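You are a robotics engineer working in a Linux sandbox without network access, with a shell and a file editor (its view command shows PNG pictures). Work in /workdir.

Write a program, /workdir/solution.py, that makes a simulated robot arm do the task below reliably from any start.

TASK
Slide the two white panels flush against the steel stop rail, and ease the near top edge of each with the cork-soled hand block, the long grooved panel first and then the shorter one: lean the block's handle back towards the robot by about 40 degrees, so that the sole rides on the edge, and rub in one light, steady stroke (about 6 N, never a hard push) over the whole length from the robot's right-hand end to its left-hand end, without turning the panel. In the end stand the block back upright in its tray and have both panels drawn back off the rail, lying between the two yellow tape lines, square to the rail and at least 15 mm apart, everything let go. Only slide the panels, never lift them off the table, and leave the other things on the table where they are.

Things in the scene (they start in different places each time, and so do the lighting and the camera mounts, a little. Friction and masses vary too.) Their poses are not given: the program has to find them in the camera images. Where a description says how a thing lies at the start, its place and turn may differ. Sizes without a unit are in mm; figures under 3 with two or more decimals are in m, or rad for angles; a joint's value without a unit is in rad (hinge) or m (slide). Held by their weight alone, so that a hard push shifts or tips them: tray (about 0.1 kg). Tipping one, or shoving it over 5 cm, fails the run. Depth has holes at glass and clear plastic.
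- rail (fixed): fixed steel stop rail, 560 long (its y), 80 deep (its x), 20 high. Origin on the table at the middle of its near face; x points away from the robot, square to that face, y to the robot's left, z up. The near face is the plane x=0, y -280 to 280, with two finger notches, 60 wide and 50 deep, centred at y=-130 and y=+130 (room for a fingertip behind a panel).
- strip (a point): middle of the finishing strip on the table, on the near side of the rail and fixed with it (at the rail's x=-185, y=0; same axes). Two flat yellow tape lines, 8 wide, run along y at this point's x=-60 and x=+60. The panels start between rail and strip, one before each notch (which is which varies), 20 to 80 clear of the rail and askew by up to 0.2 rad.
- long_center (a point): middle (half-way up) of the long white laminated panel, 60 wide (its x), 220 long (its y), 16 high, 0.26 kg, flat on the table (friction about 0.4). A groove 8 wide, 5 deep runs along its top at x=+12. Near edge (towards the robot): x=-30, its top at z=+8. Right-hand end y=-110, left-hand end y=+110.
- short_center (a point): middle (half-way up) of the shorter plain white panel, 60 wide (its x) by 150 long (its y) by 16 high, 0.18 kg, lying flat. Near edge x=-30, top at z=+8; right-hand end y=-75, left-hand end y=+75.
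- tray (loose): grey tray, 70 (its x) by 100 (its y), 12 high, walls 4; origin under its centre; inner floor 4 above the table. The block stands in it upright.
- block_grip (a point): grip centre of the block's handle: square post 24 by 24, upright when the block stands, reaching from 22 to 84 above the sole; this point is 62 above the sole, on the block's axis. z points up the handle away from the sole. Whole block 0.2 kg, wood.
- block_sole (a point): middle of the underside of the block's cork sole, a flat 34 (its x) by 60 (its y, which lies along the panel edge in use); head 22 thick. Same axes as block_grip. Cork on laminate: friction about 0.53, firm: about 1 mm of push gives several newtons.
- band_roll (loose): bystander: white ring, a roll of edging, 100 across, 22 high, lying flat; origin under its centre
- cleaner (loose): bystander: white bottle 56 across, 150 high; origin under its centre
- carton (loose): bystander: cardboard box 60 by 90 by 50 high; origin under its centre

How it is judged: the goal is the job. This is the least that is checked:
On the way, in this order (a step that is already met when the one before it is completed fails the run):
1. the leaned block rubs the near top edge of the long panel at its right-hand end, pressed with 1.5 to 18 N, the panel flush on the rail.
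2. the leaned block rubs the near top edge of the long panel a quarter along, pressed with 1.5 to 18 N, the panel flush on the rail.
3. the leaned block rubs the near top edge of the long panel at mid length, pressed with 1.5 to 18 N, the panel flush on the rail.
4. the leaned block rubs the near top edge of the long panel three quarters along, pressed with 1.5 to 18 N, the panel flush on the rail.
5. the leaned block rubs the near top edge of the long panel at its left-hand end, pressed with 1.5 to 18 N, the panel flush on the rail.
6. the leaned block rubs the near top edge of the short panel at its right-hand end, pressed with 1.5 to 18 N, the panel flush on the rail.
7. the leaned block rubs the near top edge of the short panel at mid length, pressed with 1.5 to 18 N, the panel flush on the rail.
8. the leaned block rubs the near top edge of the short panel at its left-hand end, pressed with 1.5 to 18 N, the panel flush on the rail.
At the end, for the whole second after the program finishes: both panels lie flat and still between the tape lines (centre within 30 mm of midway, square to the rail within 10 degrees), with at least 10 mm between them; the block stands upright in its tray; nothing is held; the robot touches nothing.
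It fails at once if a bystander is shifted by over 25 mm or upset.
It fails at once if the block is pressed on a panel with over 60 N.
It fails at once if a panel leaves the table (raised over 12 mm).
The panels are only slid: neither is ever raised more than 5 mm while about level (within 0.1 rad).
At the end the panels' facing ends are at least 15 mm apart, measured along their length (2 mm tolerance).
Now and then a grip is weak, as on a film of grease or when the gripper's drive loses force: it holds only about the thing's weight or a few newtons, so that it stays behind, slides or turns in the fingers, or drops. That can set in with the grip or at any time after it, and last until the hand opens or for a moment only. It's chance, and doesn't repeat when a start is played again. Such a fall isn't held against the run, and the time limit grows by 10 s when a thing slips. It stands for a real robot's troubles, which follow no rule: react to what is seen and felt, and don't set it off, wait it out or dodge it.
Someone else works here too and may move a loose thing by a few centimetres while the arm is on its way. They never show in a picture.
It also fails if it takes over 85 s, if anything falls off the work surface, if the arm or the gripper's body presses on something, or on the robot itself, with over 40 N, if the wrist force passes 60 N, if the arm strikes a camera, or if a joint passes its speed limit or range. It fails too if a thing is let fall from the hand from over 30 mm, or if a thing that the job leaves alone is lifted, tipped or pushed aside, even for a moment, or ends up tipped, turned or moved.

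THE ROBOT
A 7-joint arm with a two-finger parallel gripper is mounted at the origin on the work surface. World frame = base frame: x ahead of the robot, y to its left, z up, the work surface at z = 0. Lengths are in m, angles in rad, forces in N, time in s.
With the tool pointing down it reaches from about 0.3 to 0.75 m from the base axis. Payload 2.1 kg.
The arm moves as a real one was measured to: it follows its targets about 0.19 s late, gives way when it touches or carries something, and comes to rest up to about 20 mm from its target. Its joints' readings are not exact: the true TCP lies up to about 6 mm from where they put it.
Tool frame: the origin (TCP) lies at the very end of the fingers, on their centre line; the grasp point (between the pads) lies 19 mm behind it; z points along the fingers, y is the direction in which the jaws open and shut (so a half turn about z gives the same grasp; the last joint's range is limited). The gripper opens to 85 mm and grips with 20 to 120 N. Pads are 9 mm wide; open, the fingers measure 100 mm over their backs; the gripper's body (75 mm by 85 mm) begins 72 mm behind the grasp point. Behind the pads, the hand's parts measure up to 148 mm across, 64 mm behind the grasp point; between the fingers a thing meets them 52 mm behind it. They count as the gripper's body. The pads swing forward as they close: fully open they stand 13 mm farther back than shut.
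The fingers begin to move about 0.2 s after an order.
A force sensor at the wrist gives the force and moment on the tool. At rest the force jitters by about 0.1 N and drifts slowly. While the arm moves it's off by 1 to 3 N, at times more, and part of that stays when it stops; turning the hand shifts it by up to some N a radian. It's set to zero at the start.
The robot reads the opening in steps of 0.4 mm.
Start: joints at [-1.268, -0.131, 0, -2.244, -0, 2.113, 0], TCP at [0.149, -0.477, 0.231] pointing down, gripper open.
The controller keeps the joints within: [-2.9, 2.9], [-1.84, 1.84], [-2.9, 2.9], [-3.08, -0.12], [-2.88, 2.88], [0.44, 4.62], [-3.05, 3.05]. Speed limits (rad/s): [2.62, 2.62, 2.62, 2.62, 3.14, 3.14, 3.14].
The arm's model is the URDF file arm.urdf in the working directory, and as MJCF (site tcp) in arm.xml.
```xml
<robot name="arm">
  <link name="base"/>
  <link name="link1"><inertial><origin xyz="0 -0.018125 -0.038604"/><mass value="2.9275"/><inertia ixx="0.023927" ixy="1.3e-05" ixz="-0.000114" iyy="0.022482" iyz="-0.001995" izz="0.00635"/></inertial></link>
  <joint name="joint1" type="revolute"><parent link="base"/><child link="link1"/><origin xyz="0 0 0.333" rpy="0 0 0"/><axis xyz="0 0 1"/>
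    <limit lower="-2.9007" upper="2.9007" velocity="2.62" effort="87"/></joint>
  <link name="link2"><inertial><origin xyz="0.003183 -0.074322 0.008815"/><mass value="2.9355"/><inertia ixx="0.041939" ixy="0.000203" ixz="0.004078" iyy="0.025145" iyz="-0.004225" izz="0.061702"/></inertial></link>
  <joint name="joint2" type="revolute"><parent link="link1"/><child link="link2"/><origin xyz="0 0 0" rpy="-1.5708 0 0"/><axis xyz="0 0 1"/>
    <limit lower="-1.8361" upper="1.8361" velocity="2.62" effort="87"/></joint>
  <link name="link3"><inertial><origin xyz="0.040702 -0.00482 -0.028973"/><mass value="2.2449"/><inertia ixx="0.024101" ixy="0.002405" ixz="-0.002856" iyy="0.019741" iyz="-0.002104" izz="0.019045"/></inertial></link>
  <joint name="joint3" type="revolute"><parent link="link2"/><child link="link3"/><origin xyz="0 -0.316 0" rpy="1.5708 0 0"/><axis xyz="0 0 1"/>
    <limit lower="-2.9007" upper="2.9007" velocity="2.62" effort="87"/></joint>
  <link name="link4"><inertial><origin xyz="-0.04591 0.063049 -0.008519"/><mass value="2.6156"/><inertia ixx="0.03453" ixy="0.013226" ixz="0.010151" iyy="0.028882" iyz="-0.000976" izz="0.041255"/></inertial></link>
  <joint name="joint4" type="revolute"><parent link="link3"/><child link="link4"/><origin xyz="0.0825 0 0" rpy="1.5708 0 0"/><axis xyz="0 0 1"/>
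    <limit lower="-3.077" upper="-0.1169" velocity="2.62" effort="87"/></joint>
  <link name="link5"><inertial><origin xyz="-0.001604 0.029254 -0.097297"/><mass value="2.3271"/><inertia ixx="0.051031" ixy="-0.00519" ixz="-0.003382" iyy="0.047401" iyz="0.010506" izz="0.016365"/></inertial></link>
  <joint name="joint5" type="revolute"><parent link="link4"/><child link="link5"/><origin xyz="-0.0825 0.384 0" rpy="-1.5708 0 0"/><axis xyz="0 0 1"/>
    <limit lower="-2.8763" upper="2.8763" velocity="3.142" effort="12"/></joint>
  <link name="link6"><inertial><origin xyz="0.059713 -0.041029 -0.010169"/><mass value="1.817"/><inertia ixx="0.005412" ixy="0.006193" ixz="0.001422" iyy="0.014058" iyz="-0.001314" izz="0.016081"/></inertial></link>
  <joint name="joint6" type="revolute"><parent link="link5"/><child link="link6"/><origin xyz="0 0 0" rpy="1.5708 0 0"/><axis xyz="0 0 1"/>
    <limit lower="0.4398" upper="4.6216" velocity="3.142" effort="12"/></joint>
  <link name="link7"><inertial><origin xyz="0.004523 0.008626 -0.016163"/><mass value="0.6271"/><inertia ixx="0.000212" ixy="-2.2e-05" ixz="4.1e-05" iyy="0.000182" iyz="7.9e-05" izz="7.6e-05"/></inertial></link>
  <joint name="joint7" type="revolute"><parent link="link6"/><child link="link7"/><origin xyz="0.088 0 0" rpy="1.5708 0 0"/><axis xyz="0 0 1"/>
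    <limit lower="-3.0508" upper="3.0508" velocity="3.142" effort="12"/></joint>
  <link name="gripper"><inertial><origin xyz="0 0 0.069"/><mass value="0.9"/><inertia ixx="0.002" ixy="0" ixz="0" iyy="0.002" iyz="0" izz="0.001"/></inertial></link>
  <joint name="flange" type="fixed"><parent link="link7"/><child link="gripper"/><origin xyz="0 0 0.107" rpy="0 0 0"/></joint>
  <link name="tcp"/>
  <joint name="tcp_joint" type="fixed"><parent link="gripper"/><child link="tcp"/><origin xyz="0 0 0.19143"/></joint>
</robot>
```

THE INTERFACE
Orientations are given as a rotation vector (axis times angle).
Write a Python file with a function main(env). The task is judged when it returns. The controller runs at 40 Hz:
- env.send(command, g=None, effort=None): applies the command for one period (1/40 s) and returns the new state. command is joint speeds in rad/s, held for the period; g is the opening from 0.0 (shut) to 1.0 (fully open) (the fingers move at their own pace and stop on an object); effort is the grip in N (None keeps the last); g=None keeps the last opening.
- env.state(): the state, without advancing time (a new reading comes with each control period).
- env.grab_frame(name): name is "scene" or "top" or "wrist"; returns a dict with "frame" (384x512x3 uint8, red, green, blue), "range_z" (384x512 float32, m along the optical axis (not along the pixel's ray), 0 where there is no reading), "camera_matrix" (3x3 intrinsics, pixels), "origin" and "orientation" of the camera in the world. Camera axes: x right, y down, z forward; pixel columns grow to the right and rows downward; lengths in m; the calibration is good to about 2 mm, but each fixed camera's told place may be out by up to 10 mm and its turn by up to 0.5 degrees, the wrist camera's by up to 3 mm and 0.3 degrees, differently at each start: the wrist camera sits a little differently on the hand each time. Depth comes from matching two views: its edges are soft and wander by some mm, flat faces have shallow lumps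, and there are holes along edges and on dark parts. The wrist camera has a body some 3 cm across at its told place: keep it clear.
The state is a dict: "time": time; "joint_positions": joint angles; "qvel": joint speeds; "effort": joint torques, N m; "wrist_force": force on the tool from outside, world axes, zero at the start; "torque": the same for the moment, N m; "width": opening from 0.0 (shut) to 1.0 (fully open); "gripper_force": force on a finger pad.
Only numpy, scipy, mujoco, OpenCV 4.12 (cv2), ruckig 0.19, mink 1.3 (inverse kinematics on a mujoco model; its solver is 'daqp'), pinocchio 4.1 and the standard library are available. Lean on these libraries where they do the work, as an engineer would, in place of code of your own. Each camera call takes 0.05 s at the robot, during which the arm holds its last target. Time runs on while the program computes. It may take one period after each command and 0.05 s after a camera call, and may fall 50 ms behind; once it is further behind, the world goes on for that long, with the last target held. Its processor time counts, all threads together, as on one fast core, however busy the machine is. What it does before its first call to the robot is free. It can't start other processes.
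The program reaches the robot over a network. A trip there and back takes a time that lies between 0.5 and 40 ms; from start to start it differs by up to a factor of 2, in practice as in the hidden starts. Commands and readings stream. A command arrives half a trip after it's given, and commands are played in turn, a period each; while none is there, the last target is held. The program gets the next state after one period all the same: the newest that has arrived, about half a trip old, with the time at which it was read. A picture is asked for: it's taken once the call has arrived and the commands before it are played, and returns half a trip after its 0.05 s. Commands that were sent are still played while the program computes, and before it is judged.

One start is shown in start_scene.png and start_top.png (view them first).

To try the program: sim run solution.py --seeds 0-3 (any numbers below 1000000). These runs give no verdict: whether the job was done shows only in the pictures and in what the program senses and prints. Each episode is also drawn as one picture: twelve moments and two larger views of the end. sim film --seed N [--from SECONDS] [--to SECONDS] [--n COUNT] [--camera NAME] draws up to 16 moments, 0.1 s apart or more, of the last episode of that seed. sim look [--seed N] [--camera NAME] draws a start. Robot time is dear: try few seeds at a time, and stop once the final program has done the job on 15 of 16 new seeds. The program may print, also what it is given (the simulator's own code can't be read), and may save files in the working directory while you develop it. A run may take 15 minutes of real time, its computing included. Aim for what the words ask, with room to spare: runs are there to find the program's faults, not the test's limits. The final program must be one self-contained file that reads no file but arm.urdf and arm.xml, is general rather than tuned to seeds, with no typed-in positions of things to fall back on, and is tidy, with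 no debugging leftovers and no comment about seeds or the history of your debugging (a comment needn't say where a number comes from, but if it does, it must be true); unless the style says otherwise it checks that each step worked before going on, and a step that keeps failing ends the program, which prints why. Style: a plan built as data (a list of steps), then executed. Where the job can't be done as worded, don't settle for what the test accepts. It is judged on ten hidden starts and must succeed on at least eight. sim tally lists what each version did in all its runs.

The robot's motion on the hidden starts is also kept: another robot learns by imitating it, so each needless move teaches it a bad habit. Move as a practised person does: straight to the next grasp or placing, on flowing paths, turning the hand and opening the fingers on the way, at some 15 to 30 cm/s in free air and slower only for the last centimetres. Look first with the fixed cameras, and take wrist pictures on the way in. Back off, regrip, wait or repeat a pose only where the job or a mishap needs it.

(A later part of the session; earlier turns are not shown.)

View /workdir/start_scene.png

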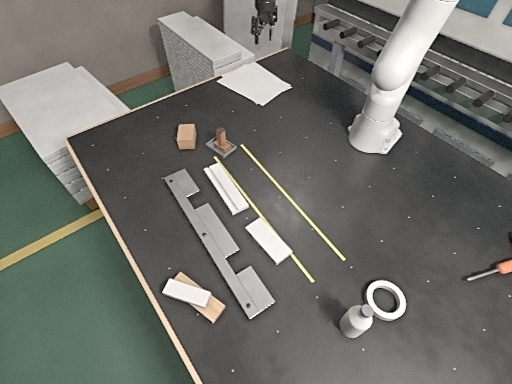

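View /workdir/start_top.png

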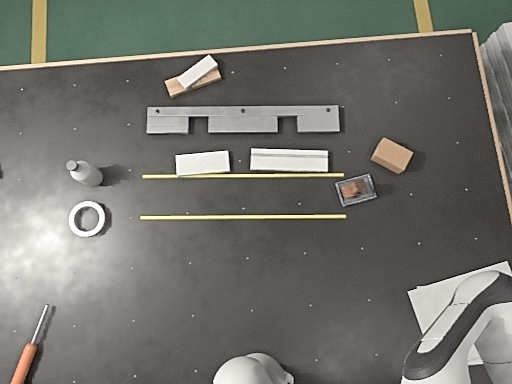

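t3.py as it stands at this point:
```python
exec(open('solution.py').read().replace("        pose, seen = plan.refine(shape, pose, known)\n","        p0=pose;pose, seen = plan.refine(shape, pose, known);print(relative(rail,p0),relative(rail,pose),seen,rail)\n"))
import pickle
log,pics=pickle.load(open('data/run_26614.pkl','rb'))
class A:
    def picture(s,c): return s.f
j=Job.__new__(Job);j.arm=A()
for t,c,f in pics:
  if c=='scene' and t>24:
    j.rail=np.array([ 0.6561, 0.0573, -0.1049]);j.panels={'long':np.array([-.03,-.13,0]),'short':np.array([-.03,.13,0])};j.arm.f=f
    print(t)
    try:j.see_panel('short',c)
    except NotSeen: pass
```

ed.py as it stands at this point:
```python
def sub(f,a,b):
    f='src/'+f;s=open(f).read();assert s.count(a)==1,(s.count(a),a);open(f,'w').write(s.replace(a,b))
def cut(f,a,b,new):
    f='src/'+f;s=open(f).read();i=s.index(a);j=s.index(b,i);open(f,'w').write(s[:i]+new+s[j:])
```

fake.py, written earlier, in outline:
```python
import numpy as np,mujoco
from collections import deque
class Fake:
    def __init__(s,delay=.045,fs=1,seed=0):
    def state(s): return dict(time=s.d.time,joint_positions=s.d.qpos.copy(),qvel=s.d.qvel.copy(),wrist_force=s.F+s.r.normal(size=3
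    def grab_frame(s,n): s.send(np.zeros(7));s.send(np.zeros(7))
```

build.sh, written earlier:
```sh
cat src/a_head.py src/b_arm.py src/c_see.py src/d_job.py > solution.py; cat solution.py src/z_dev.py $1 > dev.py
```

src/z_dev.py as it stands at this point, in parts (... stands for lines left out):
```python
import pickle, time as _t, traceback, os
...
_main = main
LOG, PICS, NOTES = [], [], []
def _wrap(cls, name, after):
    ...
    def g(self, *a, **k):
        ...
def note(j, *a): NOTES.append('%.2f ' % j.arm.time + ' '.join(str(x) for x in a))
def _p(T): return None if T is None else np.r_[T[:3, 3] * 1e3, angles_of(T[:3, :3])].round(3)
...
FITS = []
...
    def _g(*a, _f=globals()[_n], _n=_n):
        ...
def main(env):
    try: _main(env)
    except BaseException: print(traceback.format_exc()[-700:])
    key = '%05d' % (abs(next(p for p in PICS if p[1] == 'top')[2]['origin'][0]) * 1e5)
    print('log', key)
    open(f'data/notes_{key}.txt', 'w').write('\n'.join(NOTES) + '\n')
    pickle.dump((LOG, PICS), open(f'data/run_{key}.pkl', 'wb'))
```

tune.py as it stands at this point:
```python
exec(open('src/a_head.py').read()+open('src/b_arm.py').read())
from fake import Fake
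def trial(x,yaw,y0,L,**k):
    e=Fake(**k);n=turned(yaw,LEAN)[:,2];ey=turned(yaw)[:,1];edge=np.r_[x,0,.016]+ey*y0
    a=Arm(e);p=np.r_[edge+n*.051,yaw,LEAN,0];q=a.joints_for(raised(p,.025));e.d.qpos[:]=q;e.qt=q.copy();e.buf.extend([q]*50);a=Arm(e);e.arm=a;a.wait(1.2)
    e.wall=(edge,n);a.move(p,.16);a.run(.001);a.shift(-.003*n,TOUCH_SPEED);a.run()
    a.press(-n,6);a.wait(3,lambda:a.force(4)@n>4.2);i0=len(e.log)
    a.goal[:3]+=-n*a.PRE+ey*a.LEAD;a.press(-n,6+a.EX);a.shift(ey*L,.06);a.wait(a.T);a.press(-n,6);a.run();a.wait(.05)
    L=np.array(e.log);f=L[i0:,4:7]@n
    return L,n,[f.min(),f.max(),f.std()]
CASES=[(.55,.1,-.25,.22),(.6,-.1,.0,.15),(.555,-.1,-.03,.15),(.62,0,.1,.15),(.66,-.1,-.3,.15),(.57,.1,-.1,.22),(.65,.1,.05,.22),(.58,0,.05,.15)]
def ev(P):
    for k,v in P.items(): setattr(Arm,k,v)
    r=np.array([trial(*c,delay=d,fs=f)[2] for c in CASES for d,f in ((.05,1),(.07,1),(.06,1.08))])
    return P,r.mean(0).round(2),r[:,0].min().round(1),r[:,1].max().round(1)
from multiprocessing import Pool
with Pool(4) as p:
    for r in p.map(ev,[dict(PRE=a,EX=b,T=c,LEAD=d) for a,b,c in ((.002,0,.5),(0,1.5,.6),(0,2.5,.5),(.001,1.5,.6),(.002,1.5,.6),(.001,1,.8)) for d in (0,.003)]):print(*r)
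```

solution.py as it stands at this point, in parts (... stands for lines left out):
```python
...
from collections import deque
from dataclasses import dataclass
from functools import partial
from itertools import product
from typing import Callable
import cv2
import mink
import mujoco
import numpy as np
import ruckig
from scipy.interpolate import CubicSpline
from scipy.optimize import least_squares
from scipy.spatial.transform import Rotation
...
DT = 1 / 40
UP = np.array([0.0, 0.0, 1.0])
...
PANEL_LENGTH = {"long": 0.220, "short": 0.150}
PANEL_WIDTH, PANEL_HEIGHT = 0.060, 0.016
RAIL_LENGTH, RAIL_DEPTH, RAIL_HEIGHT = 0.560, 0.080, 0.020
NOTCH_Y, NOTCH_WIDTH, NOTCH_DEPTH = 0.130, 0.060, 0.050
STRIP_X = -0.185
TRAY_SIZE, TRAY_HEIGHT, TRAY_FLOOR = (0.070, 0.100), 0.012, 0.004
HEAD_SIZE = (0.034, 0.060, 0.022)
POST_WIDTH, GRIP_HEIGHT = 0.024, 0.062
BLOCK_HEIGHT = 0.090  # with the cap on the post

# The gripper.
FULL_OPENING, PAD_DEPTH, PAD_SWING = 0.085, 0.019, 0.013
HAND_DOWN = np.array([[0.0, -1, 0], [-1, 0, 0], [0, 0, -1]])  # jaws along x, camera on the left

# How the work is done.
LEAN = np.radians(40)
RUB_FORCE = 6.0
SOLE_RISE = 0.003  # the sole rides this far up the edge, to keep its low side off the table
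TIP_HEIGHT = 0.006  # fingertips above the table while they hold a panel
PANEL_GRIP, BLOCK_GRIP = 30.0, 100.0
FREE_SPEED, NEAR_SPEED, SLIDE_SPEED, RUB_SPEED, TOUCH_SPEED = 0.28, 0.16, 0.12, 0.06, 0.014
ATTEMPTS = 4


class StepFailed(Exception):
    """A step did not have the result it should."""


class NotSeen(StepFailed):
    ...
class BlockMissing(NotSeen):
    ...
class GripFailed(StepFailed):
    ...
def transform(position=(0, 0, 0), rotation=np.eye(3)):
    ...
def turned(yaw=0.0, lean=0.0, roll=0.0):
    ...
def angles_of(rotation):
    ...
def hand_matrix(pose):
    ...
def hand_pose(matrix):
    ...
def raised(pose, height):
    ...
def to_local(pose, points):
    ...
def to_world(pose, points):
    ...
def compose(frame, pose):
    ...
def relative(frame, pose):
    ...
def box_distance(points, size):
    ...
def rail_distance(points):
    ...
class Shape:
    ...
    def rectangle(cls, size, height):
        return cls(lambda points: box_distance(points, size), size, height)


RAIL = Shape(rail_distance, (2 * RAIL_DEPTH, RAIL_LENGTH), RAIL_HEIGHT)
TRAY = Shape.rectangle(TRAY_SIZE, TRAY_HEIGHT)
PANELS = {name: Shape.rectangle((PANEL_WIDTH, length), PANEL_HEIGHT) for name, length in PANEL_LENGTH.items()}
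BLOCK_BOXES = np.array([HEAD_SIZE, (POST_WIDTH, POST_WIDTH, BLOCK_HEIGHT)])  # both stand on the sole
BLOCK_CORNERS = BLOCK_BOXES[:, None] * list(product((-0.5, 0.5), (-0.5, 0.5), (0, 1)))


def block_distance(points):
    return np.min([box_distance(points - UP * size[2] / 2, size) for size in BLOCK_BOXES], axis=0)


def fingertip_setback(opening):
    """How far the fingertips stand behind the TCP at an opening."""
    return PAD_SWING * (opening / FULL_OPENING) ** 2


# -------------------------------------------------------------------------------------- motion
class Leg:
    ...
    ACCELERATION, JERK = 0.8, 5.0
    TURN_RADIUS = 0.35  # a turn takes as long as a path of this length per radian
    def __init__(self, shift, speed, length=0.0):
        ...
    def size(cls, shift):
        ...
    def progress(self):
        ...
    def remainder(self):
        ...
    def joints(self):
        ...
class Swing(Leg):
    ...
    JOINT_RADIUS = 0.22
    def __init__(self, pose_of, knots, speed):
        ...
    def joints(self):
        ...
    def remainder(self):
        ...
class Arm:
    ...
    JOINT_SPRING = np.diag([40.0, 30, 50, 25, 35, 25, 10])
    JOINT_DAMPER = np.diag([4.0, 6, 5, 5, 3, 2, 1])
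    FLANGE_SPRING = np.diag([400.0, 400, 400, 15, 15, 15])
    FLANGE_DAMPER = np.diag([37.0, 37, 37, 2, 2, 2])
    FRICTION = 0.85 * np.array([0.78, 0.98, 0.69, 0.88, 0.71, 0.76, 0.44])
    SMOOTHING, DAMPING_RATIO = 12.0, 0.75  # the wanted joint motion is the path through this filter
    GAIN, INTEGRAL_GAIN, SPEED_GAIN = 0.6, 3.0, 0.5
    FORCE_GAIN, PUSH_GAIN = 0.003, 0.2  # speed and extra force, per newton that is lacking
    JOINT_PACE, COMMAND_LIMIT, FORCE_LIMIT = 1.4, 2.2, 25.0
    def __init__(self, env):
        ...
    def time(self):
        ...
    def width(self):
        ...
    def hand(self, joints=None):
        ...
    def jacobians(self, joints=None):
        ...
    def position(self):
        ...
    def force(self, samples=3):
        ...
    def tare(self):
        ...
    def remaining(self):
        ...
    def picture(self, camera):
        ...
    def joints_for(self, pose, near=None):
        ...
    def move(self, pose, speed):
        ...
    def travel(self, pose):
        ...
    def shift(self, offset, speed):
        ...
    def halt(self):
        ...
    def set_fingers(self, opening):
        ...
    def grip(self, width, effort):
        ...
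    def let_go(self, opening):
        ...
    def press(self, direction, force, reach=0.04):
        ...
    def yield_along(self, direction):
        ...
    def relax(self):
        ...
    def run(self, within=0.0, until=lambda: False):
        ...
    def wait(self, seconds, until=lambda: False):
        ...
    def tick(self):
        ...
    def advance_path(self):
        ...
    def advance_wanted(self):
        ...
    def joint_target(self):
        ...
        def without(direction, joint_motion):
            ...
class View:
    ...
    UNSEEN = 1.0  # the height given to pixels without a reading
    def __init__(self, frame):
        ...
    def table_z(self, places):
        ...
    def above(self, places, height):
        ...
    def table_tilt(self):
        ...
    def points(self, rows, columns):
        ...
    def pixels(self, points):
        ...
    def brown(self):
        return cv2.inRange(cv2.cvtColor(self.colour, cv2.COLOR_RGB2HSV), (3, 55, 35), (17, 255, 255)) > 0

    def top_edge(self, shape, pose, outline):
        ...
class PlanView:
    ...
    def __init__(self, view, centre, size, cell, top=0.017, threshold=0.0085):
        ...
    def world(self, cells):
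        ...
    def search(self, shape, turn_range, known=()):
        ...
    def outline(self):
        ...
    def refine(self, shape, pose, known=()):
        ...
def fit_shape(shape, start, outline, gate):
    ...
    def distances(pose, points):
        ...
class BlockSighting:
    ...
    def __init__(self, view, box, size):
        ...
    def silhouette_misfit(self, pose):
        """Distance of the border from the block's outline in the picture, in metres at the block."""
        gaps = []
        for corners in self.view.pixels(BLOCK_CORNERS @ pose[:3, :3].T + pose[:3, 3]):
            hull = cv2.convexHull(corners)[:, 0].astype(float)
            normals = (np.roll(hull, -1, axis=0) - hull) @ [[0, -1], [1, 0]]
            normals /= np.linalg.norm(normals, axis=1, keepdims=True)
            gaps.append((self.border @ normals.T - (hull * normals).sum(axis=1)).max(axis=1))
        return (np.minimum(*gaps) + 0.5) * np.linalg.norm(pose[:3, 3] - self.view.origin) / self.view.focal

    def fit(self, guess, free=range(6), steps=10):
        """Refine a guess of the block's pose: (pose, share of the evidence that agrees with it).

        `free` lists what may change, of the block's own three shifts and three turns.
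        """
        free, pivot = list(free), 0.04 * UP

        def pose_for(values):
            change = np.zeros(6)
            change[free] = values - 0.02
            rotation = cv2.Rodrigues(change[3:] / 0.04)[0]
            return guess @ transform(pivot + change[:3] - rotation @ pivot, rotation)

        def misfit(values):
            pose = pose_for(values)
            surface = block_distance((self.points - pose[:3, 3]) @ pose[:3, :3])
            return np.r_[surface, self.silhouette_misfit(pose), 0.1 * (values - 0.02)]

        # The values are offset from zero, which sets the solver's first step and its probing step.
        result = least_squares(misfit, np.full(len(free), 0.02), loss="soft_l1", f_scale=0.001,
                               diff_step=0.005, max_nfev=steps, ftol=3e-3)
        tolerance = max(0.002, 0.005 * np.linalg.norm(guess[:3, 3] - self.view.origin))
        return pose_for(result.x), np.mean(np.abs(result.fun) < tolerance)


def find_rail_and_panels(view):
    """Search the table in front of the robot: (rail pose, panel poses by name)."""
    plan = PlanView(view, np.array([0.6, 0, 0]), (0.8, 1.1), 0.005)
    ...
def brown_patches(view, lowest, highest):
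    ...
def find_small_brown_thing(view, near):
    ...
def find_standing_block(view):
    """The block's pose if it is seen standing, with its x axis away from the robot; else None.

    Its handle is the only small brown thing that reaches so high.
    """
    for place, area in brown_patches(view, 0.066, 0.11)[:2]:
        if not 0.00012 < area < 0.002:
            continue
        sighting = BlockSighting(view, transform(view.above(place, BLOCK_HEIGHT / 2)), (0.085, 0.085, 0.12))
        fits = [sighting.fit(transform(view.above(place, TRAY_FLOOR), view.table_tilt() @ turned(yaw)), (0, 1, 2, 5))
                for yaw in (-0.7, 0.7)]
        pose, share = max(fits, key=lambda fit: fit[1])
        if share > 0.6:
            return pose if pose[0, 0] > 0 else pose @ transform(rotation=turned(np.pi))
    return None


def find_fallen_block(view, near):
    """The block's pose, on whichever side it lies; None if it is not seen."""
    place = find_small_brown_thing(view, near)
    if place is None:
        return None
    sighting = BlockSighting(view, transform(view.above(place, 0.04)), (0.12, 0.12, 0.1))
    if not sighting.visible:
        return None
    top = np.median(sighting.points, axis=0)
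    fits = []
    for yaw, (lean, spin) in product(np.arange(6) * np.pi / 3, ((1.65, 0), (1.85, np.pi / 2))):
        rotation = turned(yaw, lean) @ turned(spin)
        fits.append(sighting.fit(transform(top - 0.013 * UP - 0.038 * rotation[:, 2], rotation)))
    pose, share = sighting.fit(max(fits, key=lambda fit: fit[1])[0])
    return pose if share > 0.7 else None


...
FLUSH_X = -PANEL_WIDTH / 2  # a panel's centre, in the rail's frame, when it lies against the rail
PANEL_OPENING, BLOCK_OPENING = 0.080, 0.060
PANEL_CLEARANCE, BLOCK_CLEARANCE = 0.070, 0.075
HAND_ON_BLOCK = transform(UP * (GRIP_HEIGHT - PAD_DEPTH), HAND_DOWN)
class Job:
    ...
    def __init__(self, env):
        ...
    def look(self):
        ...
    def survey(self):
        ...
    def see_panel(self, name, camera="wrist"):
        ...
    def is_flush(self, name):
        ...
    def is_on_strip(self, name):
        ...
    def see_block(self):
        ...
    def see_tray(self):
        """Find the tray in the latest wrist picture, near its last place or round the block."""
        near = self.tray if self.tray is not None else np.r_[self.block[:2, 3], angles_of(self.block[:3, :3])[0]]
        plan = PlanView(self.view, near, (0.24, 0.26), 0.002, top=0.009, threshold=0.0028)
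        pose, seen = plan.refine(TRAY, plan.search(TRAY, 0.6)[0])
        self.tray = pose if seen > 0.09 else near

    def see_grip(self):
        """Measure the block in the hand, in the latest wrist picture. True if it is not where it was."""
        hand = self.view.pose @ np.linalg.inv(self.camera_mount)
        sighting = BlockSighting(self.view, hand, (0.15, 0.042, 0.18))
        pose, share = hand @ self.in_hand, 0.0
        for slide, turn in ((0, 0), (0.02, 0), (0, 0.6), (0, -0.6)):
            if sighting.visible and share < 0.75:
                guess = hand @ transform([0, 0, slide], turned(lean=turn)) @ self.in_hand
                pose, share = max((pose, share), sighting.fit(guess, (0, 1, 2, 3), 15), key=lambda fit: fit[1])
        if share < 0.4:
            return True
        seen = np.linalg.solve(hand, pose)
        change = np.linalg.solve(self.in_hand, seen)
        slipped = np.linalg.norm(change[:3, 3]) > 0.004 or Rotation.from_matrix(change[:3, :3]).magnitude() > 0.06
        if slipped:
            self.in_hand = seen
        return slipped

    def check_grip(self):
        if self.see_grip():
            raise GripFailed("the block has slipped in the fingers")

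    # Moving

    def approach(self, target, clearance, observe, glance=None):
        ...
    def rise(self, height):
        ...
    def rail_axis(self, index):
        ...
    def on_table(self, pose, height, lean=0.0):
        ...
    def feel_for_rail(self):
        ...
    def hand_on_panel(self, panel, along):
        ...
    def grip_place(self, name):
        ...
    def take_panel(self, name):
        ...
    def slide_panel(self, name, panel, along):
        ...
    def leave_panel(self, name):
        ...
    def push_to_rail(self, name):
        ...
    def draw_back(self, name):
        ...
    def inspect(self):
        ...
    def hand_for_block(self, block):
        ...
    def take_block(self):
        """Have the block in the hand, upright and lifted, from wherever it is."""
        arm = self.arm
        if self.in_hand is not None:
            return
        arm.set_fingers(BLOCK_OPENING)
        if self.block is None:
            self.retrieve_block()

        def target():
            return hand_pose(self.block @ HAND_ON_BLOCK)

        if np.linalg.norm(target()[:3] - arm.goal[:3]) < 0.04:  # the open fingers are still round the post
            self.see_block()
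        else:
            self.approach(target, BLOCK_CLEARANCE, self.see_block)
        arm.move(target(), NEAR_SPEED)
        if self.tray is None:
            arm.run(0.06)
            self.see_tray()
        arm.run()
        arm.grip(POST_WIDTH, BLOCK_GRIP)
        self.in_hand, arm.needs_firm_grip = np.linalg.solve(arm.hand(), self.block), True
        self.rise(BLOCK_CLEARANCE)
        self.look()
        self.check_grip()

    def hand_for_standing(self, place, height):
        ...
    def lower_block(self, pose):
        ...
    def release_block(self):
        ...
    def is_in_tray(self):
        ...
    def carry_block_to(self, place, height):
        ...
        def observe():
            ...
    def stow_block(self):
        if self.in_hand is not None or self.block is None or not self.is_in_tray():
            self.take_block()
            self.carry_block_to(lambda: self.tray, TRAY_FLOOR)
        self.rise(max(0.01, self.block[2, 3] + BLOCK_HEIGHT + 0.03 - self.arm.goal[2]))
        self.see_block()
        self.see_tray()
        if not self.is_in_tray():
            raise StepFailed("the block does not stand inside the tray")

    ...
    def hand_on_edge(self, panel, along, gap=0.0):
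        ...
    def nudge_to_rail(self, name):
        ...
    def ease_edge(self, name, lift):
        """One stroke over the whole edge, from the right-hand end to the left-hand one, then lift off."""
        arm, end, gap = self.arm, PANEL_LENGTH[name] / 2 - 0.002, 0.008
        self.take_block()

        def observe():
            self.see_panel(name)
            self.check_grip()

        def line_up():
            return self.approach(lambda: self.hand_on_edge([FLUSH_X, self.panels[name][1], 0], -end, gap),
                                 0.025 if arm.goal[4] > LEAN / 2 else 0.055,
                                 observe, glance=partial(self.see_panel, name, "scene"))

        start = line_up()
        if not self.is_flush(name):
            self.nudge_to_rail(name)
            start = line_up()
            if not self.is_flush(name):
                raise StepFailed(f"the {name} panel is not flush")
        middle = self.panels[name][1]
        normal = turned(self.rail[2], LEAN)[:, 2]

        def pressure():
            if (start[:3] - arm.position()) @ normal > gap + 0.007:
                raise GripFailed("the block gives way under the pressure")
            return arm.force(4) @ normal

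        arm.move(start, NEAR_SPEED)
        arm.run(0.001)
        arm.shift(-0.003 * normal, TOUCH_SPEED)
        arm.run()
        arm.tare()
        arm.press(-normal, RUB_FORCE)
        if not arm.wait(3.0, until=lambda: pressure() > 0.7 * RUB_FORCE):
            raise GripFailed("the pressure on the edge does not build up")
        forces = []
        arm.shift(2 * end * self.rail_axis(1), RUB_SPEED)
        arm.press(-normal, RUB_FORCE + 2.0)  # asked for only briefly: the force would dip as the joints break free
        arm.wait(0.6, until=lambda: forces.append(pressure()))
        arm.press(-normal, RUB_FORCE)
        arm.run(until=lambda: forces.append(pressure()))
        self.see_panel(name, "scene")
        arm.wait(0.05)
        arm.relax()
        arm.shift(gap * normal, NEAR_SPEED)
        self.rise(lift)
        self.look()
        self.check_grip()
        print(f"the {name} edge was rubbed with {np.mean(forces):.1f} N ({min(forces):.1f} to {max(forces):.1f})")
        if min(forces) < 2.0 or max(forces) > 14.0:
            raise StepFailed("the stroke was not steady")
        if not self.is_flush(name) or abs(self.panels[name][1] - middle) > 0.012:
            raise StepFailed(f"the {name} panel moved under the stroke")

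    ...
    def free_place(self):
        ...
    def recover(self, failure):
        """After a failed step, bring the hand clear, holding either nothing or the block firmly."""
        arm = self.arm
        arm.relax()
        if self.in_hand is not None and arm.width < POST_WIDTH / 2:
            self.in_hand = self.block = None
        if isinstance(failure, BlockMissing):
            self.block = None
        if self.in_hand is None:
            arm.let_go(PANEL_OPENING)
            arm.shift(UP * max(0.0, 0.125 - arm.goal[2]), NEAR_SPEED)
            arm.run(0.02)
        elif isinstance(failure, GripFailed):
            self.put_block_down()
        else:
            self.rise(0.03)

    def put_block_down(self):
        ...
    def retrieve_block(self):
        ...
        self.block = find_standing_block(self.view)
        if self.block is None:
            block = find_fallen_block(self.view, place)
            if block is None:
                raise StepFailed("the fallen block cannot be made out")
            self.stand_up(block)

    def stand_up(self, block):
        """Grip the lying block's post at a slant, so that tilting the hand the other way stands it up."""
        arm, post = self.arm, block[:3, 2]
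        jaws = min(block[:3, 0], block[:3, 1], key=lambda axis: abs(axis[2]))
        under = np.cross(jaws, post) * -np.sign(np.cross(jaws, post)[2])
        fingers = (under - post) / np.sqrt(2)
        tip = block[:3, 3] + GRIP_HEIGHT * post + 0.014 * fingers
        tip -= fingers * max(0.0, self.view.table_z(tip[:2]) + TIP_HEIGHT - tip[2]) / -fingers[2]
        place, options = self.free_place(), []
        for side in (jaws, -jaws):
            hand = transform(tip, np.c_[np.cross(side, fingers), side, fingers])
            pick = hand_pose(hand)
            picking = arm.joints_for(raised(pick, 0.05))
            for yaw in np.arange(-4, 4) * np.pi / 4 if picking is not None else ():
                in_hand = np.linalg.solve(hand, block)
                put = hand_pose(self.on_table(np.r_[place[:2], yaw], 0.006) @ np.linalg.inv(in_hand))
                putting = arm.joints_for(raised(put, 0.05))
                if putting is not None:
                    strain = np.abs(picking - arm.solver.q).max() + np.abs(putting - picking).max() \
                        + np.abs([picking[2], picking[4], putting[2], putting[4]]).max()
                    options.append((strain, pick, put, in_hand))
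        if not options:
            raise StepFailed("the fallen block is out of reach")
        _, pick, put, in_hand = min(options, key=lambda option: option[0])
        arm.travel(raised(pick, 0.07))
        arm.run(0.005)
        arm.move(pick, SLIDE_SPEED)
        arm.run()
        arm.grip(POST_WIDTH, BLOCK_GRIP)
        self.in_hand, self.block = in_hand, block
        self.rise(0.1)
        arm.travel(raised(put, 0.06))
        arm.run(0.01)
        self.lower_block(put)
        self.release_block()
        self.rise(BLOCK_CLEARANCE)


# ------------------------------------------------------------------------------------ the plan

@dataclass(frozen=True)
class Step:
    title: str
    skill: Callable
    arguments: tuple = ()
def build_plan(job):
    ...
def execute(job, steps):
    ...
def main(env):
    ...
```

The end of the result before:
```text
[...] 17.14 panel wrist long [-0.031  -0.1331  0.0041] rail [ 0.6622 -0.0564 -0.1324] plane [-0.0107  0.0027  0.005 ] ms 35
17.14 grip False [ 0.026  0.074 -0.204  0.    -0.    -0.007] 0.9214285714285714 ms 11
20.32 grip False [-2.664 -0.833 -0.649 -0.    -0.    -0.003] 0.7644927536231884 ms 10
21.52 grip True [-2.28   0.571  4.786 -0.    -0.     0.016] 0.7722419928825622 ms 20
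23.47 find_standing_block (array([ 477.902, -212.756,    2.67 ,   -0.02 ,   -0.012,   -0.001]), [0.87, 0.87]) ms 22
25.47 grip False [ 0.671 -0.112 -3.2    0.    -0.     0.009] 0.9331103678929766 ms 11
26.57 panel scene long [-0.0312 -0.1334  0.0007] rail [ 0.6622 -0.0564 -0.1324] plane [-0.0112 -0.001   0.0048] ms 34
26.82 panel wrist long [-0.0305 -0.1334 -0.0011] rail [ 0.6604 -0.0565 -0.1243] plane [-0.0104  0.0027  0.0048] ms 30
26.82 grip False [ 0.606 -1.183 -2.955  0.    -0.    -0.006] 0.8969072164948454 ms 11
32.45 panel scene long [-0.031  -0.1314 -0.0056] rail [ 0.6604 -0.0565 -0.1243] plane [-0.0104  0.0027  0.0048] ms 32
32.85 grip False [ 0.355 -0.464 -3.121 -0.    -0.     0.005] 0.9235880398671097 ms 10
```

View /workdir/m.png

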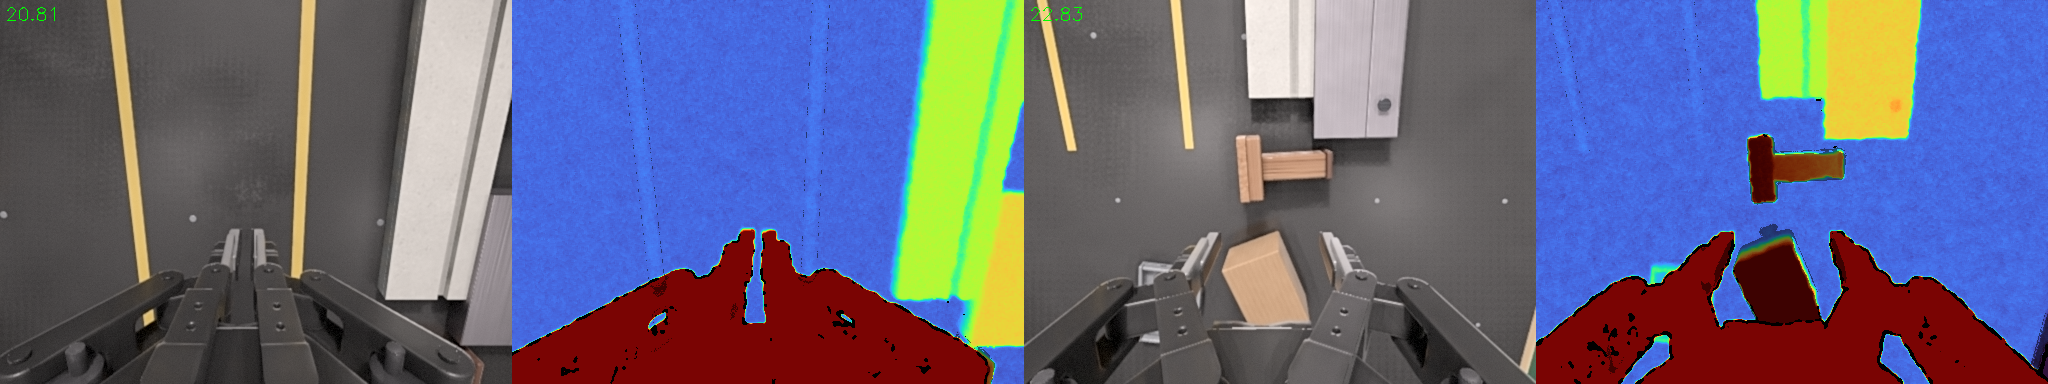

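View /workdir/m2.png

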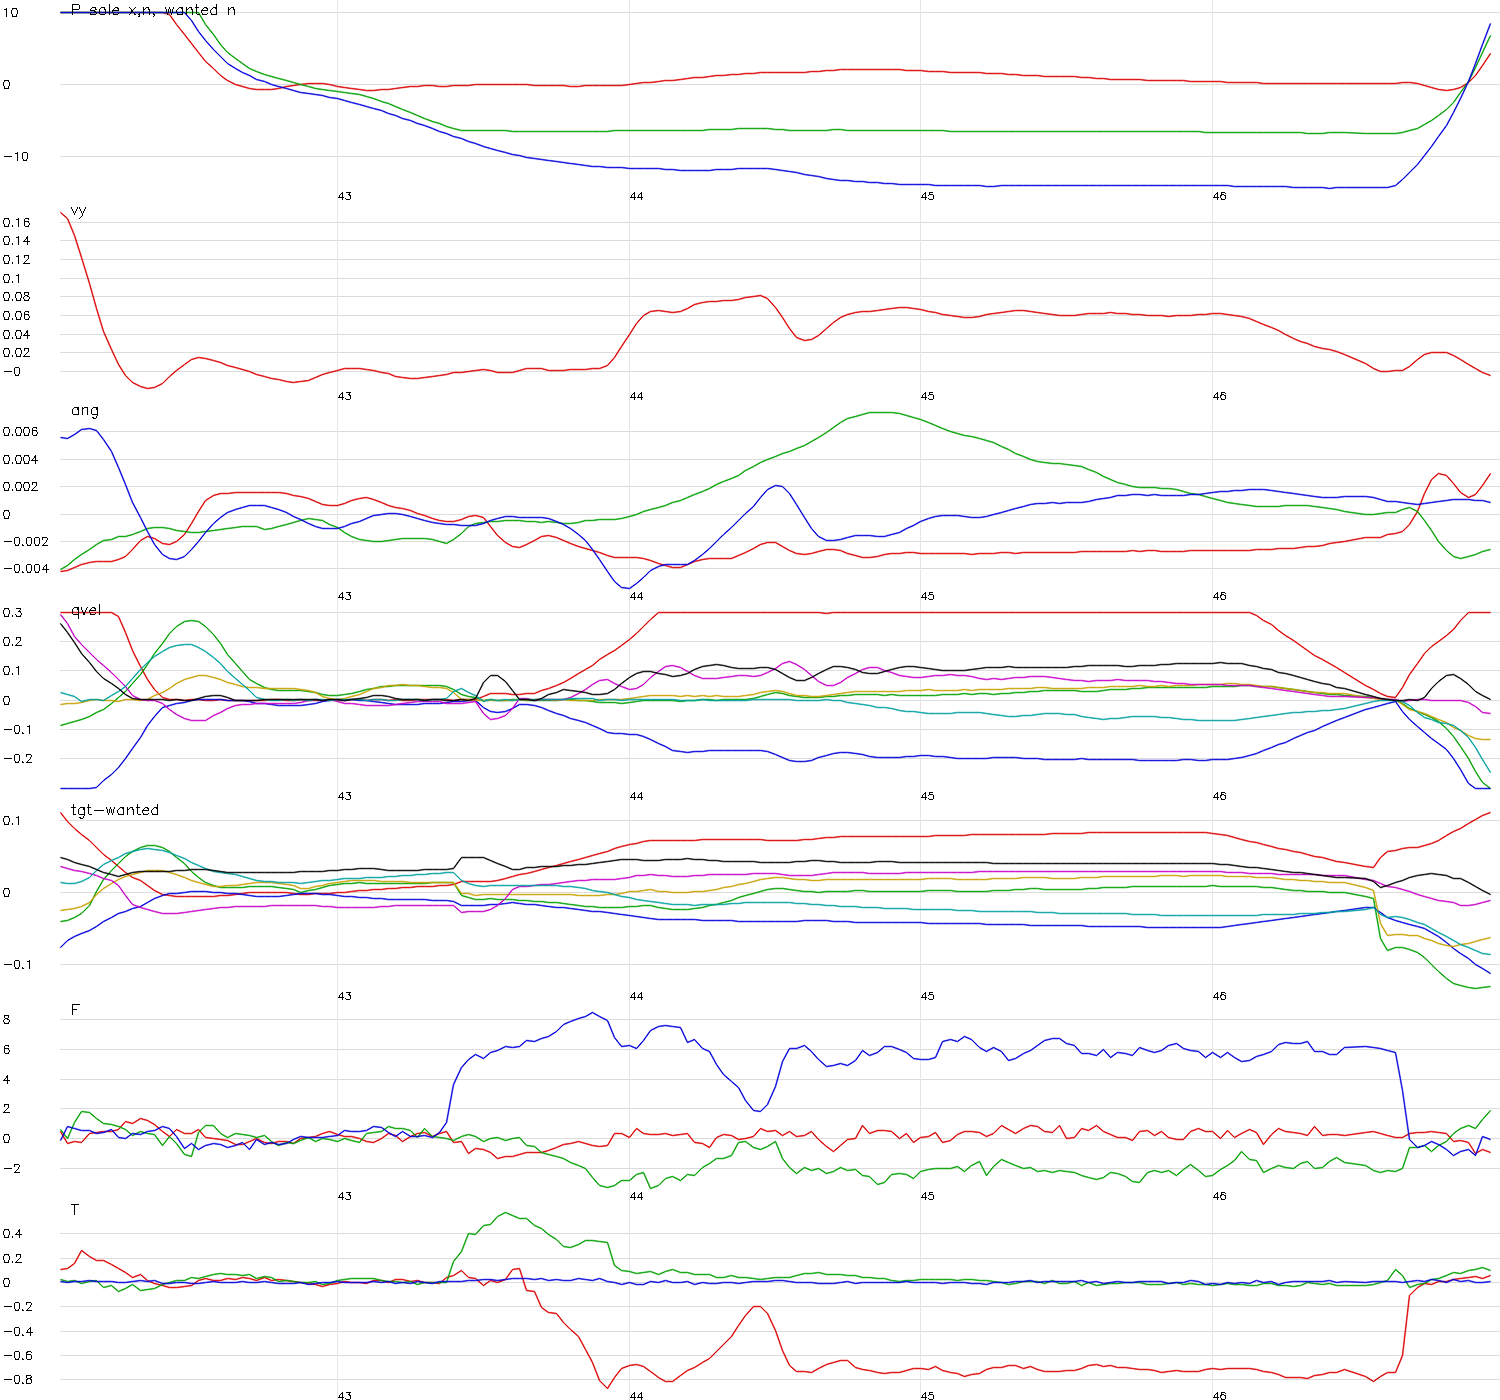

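```bash
cd /workdir; export OMP_NUM_THREADS=1 OPENBLAS_NUM_THREADS=1
cat > t3.py <<'E'
exec(open('solution.py').read())
import pickle
ims=[]
for key,t in (('25121',27.32),('25121',30.72),('27366',23.47)):
    log,pics=pickle.load(open(f'data/run_{key}.pkl','rb'));v=View(min(pics,key=lambda p:abs(p[0]-t))[2])
    place,area=brown_patches(v,.066,.11)[0];S=BlockSighting(v, transform(v.above(place, BLOCK_HEIGHT / 2)), (0.085, 0.085, 0.12))
    for yaw in (-.7,0,.7):
        for st in (10,30):
            T,sh=S.fit(transform(v.above(place, TRAY_FLOOR), v.table_tilt() @ turned(yaw)), (0, 1, 2, 5),st);print(key,yaw,st,T[:3,3].round(4),v.table_z(place).round(4),angles_of(T[:3,:3])[0].round(3),sh)
    im=cv2.resize(v.colour[130:330,160:360,::-1],None,fx=3,fy=3)
    for p in S.border: cv2.circle(im,((p-[160,130])*3+1).tolist(),2,(0,255,0),-1)
    d=block_distance((S.points-T[:3,3])@T[:3,:3])
    for p,e in zip(v.pixels(S.points),d): cv2.circle(im,((p-[160,130])*3+1).astype(int).tolist(),2,(255,0,0) if abs(e)<.002 else (0,0,255) if e>0 else (0,255,255),-1)
    ims.append(im)
cv2.imwrite('m.png',np.hstack(ims))
E
python t3.py
python - <<'E'
s=open('tune.py').read()
s=s.replace("open('src/b_arm.py').read())","open('src/b_arm.py').read().replace('push = self.PUSH_GAIN * (force + self.force(1) @ direction) * direction','lk=force + self.force(1) @ direction;push=(self.PUSH_GAIN*lk+self.K2*np.clip(lk-self.DB,0,3))*direction'))")
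s=s.replace("CASES=[","CASES=[(.65,.11,.02,.15),(.62,.1,-.05,.15),(.64,-.1,-.1,.22),(.58,-.1,-.15,.22),")
s=s[:s.index("    for r in p.map")]+"    for r in p.map(ev,[dict(PRE=0,EX=2,T=.6,LEAD=0,K2=k,DB=d,PUSH_GAIN=g,FORCE_GAIN=f) for k,d,g,f in ((0,0,.2,.003),(.6,.7,.2,.003),(1.2,1,.2,.003),(.6,.7,0,.003),(0,0,.4,.003),(0,0,.3,.005),(1,.5,.1,.002),(2,1.2,.1,.003))]):print(*r)\n"
open('tune.py','w').write(s)
E
python tune.py
```

View /workdir/m.png

```text
25121 -0.7 10 [ 0.552  -0.0134 -0.0026] -0.0027 -0.435 0.6501766784452296
25121 -0.7 30 [ 0.5528 -0.0154 -0.0026] -0.0027 0.163 0.7703180212014135
25121 0 10 [ 0.5526 -0.0154 -0.0026] -0.0027 0.155 0.7773851590106007
25121 0 30 [ 0.5528 -0.0154 -0.0026] -0.0027 0.163 0.773851590106007
25121 0.7 10 [ 0.5541 -0.0139 -0.0026] -0.0027 0.434 0.6360424028268551
25121 0.7 30 [ 0.5539 -0.0151 -0.0026] -0.0027 0.217 0.7667844522968198
25121 -0.7 10 [ 0.5488 -0.0105 -0.0019] -0.0022 -0.289 0.7552447552447552
25121 -0.7 30 [ 0.5481 -0.0108 -0.002 ] -0.0022 -0.017 0.8391608391608392
25121 0 10 [ 0.5481 -0.0108 -0.002 ] -0.0022 -0.011 0.8531468531468531
25121 0 30 [ 0.5481 -0.0108 -0.002 ] -0.0022 -0.011 0.8531468531468531
25121 0.7 10 [ 0.5491 -0.0107 -0.002 ] -0.0022 0.029 0.8391608391608392
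25121 0.7 30 [ 0.5481 -0.0108 -0.0019] -0.0022 -0.01 0.8461538461538461
27366 -0.7 10 [ 0.4779 -0.2128  0.0027] -0.0005 -0.02 0.8741496598639455
27366 -0.7 30 [ 0.4779 -0.2128  0.0027] -0.0005 -0.02 0.8741496598639455
27366 0 10 [ 0.4779 -0.2127  0.0027] -0.0005 -0.019 0.8775510204081632
27366 0 30 [ 0.4779 -0.2127  0.0027] -0.0005 -0.019 0.8775510204081632
27366 0.7 10 [ 0.4779 -0.2128  0.0027] -0.0005 -0.019 0.8741496598639455
27366 0.7 30 [ 0.4779 -0.2128  0.0027] -0.0005 -0.019 0.8741496598639455
{'PRE': 0, 'EX': 2, 'T': 0.6, 'LEAD': 0, 'K2': 0, 'DB': 0, 'PUSH_GAIN': 0.2, 'FORCE_GAIN': 0.003} [4.43 7.09 0.47] 2.9 7.9
{'PRE': 0, 'EX': 2, 'T': 0.6, 'LEAD': 0, 'K2': 0.6, 'DB': 0.7, 'PUSH_GAIN': 0.2, 'FORCE_GAIN': 0.003} [4.45 7.67 0.51] 3.1 9.1
{'PRE': 0, 'EX': 2, 'T': 0.6, 'LEAD': 0, 'K2': 1.2, 'DB': 1, 'PUSH_GAIN': 0.2, 'FORCE_GAIN': 0.003} [3.95 8.7  0.68] 3.0 11.0
{'PRE': 0, 'EX': 2, 'T': 0.6, 'LEAD': 0, 'K2': 0.6, 'DB': 0.7, 'PUSH_GAIN': 0, 'FORCE_GAIN': 0.003} [4.45 7.31 0.47] 3.0 8.2
{'PRE': 0, 'EX': 2, 'T': 0.6, 'LEAD': 0, 'K2': 0, 'DB': 0, 'PUSH_GAIN': 0.4, 'FORCE_GAIN': 0.003} [4.47 7.25 0.49] 3.0 8.2
{'PRE': 0, 'EX': 2, 'T': 0.6, 'LEAD': 0, 'K2': 0, 'DB': 0, 'PUSH_GAIN': 0.3, 'FORCE_GAIN': 0.005} [4.38 8.13 0.71] 0.9 9.7
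{'PRE': 0, 'EX': 2, 'T': 0.6, 'LEAD': 0, 'K2': 1, 'DB': 0.5, 'PUSH_GAIN': 0.1, 'FORCE_GAIN': 0.002} [4.01 8.11 0.63] 3.1 9.9
{'PRE': 0, 'EX': 2, 'T': 0.6, 'LEAD': 0, 'K2': 2, 'DB': 1.2, 'PUSH_GAIN': 0.1, 'FORCE_GAIN': 0.003} [3.45 9.95 0.94] 2.1 13.0
```

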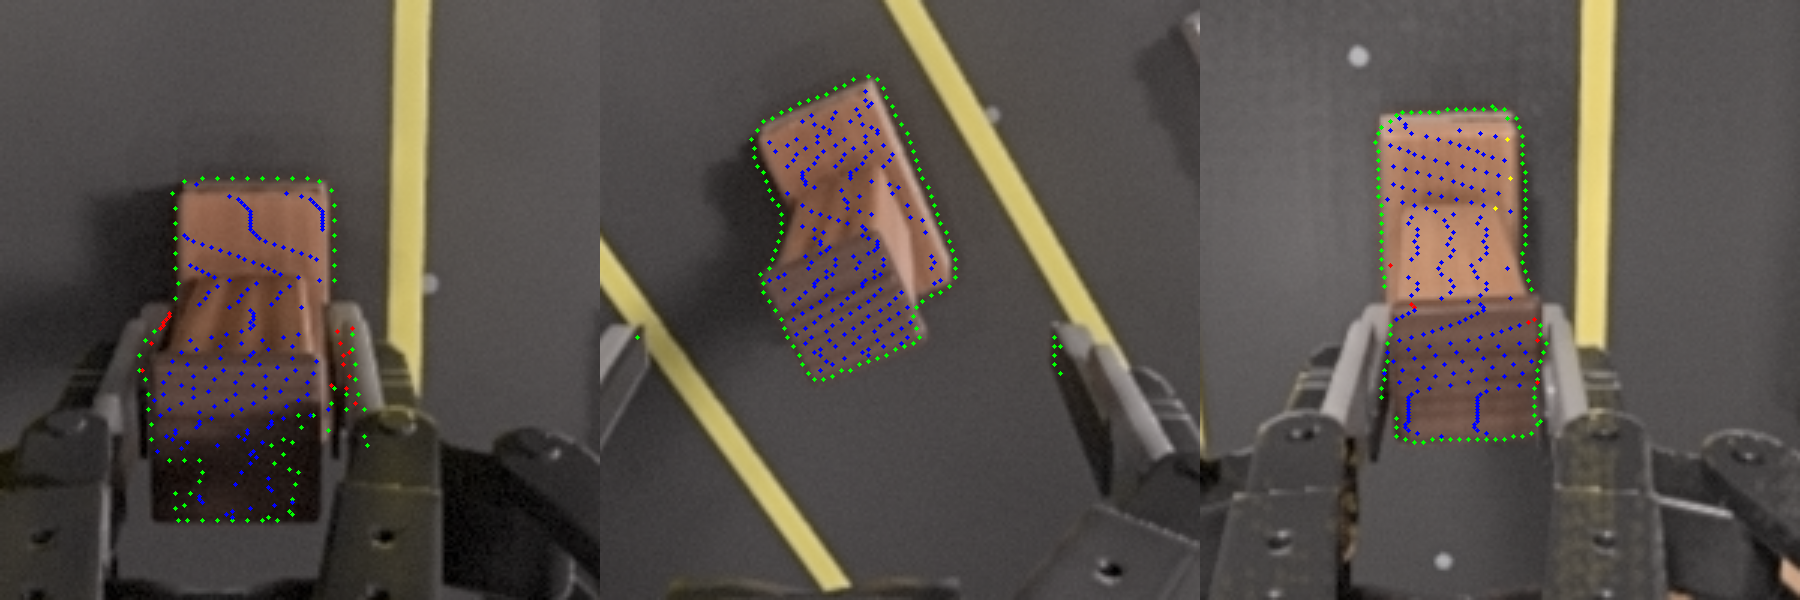

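```bash
cd /workdir; export OMP_NUM_THREADS=1 OPENBLAS_NUM_THREADS=1; python - <<'E'
from ed import *
sub('a_head.py',"POST_WIDTH, GRIP_HEIGHT = 0.024, 0.062\nBLOCK_HEIGHT = 0.090  # with the cap on the post","POST_WIDTH, POST_TOP, GRIP_HEIGHT = 0.024, 0.084, 0.062\nCAP_WIDTH, BLOCK_HEIGHT = 0.028, 0.090  # the cap on the post, as measured in wrist pictures")
cut('a_head.py','BLOCK_BOXES =','def fingertip','''BLOCK_BOXES = np.array([HEAD_SIZE, (POST_WIDTH, POST_WIDTH, POST_TOP), (CAP_WIDTH, CAP_WIDTH, BLOCK_HEIGHT - POST_TOP)])
BLOCK_CENTRES = np.outer([HEAD_SIZE[2], POST_TOP, BLOCK_HEIGHT + POST_TOP], UP) / 2
BLOCK_CORNERS = BLOCK_CENTRES[:, None] + BLOCK_BOXES[:, None] * list(product((-0.5, 0.5), repeat=3))


def block_distance(points):
    return box_distance(points - BLOCK_CENTRES[:, None], BLOCK_BOXES[:, None]).min(axis=0)


''')
sub('c_see.py',"np.minimum(*gaps)","np.min(gaps, axis=0)")
sub('c_see.py',"(3, 55, 35)","(2, 55, 22)")
cut('c_see.py',"        fits = [sighting.fit(transform(view.above(place, TRAY_FLOOR)","        if share > 0.6",'''        pose, share = sighting.best_fit(
            [transform(view.above(place, TRAY_FLOOR), view.table_tilt() @ turned(yaw)) for yaw in (-1, 0, 1)],
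            free=(0, 1, 2, 5), trial_steps=3)
''')
cut('c_see.py',"    fits = []\n    for yaw, (lean","    return pose if share > 0.7",'''    rests = [turned(yaw, lean) @ turned(spin)
             for yaw, (lean, spin) in product(np.arange(6) * np.pi / 3, ((1.65, 0), (1.85, np.pi / 2)))]
    pose, share = sighting.best_fit([transform(top - 0.013 * UP - 0.038 * rest[:, 2], rest) for rest in rests])
''')
sub('c_see.py','''np.mean(np.abs(result.fun) < tolerance)
''','''np.mean(np.abs(result.fun) < tolerance)

    def best_fit(self, guesses, free=range(6), trial_steps=10):
        pose, _ = max((self.fit(guess, free, trial_steps) for guess in guesses), key=lambda fit: fit[1])
        return self.fit(pose, free)
''')
sub('c_see.py',"def fit(self, guess, free=range(6), steps=10)","def fit(self, guess, free, steps=18)")
sub('d_job.py',"(0, 1, 2, 3), 15)","(0, 1, 2, 3))")
sub('d_job.py',"            self.see_block()\n        else:","            arm.wait(0.5, until=lambda: arm.width > BLOCK_OPENING - 0.005)\n            self.see_block()\n        else:")
sub('d_job.py','''        if slipped:
            self.in_hand = seen
''','''        if slipped:
            self.in_hand = seen
        elif adopt:
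            self.in_hand[:3, 3] = seen[:3, 3]
''')
sub('d_job.py',"def see_grip(self):","def see_grip(self, adopt=False):")
sub('d_job.py','''True if it is not where it was."""''','''True if it is not where it was.

        With `adopt`, even a small difference in place is taken over.
        """''')
sub('d_job.py',"    def check_grip(self):\n        if self.see_grip():","    def check_grip(self, adopt=False):\n        if self.see_grip(adopt):")
sub('d_job.py',"        self.rise(BLOCK_CLEARANCE)\n        self.look()\n        self.check_grip()","        self.rise(BLOCK_CLEARANCE)\n        self.look()\n        self.check_grip(adopt=True)")
sub('d_job.py',"if self.in_hand is not None and arm.width < POST_WIDTH / 2:","if self.in_hand is not None and not arm.held_width:")
sub('d_job.py',"        if min(forces) < 2.0 or max(forces) > 14.0:","        if np.sum(np.less(forces, 2.0)) * DT > 0.2 or max(forces) > 14.0:")
sub('a_head.py',"ATTEMPTS = 4","ATTEMPTS = 6")
cut('d_job.py','    def stand_up','# ------------------------------------------------------------------------------------ the plan','''    def ways_to_stand_up(self, block):
        """Reachable (strain, pick, put) hand poses that grip the lying post at a slant and stand it on the strip."""
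        arm, post = self.arm, block[:3, 2]
        jaws = min(block[:3, 0], block[:3, 1], key=lambda axis: abs(axis[2]))
        under = np.cross(jaws, post) * -np.sign(np.cross(jaws, post)[2])
        place = compose(self.rail, [STRIP_X, 0, 0])
        for slant, side in product(np.radians([58, 74]), (jaws, -jaws)):
            fingers = np.sin(slant) * under - np.cos(slant) * post
            tip = block[:3, 3] + GRIP_HEIGHT * post + 0.012 * fingers
            tip -= fingers * max(0.0, self.view.table_z(tip[:2]) + TIP_HEIGHT - tip[2]) / -fingers[2]
            hand = transform(tip, np.c_[np.cross(side, fingers), side, fingers])
            picking = arm.joints_for(raised(hand_pose(hand), 0.04))
            if picking is None:
                continue
            # The hand tilts by no more than a radian; the block rights itself from what is left.
            short = Rotation.from_rotvec(max(0.0, slant - 1.0) * block[:3, :3].T @ np.cross(post, under))
            for yaw in np.arange(-4, 4) * np.pi / 4:
                standing = self.on_table(np.r_[place[:2], yaw], 0.005) @ transform(rotation=short.as_matrix())
                standing[2, 3] -= (BLOCK_CORNERS[0] @ standing[2, :3]).min()
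                put = hand_pose(standing @ np.linalg.solve(block, hand))
                putting = arm.joints_for(raised(put, 0.03))
                if putting is not None:
                    strain = (np.abs(picking - arm.solver.q).max() + np.abs(putting - picking).max()
                              + np.abs([picking[2], picking[4], putting[2], putting[4]]).max()
                              + 5 * max(0.0, putting[3] + 1.3, picking[3] + 1.3, -2.8 - putting[3]))
                    yield strain, hand_pose(hand), put

    def stand_up(self, block):
        arm = self.arm
        way = min(self.ways_to_stand_up(block), key=lambda way: way[0], default=None)
        if way is None:
            raise StepFailed("the fallen block is out of reach")
        _, pick, put = way
        arm.set_fingers(POST_WIDTH + 0.018)
        arm.travel(raised(pick, 0.08))
        arm.run(0.003)
        arm.move(pick, RUB_SPEED)
        arm.run()
        arm.grip(POST_WIDTH, BLOCK_GRIP)
        self.in_hand, self.block = np.linalg.solve(arm.hand(), block), block
        self.rise(0.13)
        arm.travel(raised(put, 0.06))
        arm.run(0.01)
        self.lower_block(put)
        self.release_block()
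        arm.wait(0.2)
        self.rise(BLOCK_CLEARANCE)
        self.block = self.on_table(np.r_[self.block[:2, 3], np.arctan(self.block[1, 0] / self.block[0, 0])], 0.0)


''')
E
sh build.sh; cat > t4.py <<'E'
exec(open('solution.py').read())
import pickle,time
from fake import Fake
np.set_printoptions(precision=2,suppress=True,linewidth=170)
for key,t in (('25121',27.32),('25121',30.72),('27366',23.47),('27871',14.01),('27871',.1)):
    log,pics=pickle.load(open(f'data/run_{key}.pkl','rb'));v=View(min(pics,key=lambda p:abs(p[0]-t))[2]);t0=time.time();T=find_standing_block(v);print(T[:3,3]*1e3,angles_of(T[:3,:3]),time.time()-t0)
v=View(pics[-1][2]);B=find_fallen_block(v,np.array([.6,-.29]));print(B)
j=Job(Fake());j.view=v;a=j.arm
for rx in (.61,.71):
 j.rail=np.array([rx,0,0])
 for p in ((rx-.07,-.29),(rx-.12,0),(rx-.1,.25),(.45,-.42)):
  for yaw in np.arange(4)*np.pi/2+.2:
    B=transform(np.r_[p,.017],turned(yaw,1.65));a.solver.update(a.joints_for(np.r_[p,.13,0,0,0]));a.goal=np.r_[p,.13,0,0,0];a.reference=a.goal.copy();a.legs=[];t0=time.time()
    W=list(j.ways_to_stand_up(B));dt=time.time()-t0
    if not W: print(p,yaw,'none');continue
    s,pick,put=min(W,key=lambda w:w[0]);Q=[];E=[];Z=[]
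    def tick(): a.advance_path();Q.append(a.solver.q);E.append(np.linalg.norm(a.hand(a.solver.q)-hand_matrix(a.reference)));Z.append([a.data.xpos[6][2],a.data.xpos[8][2],a.data.site_xpos[0][2]])
    a.tick=tick
    try:
        a.travel(raised(pick,.08));a.run();a.move(pick,.06);a.run();a.shift(UP*.13,.28);a.run(.06);i=len(Q);a.travel(raised(put,.06));a.run(.01);i2=len(Q);a.move(put,.16);a.run();qp=a.solver.q;a.shift(UP*.075,.28);a.run(.03);a.travel(np.r_[rx-.185,0,.12,0,0,0]);a.run()
    except StepFailed as e: print('FAIL',e);continue
    up=(hand_matrix(put)@np.linalg.solve(hand_matrix(pick),B))[2,2]
    print(np.array(p),'%.1f n%d %.2fs s%.1f'%(yaw,len(W),dt,s),'tilt %.0f up %.2f'%(np.degrees(np.arccos(-hand_matrix(put)[2,2])),up),qp,'T %.1f v %.1f err %.3f'%(len(Q)/40,abs(np.diff(Q,axis=0)).max()*40,max(E)),np.min(Z,0)[:2],np.min(Z[i:i2],0)[2].round(2))
E
python t4.py
```

```text
Traceback (most recent call last):
  File "/workdir/t4.py", line 6, in <module>
    log,pics=pickle.load(open(f'data/run_{key}.pkl','rb'));v=View(min(pics,key=lambda p:abs(p[0]-t))[2]);t0=time.time();T=find_standing_block(v);print(T[:3,3]*1e3,angles_of(T[:3,:3]),time.time()-t0)
                                                                                                                                                       ~^^^^^^
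TypeError: 'NoneType' object is not subscriptable
```

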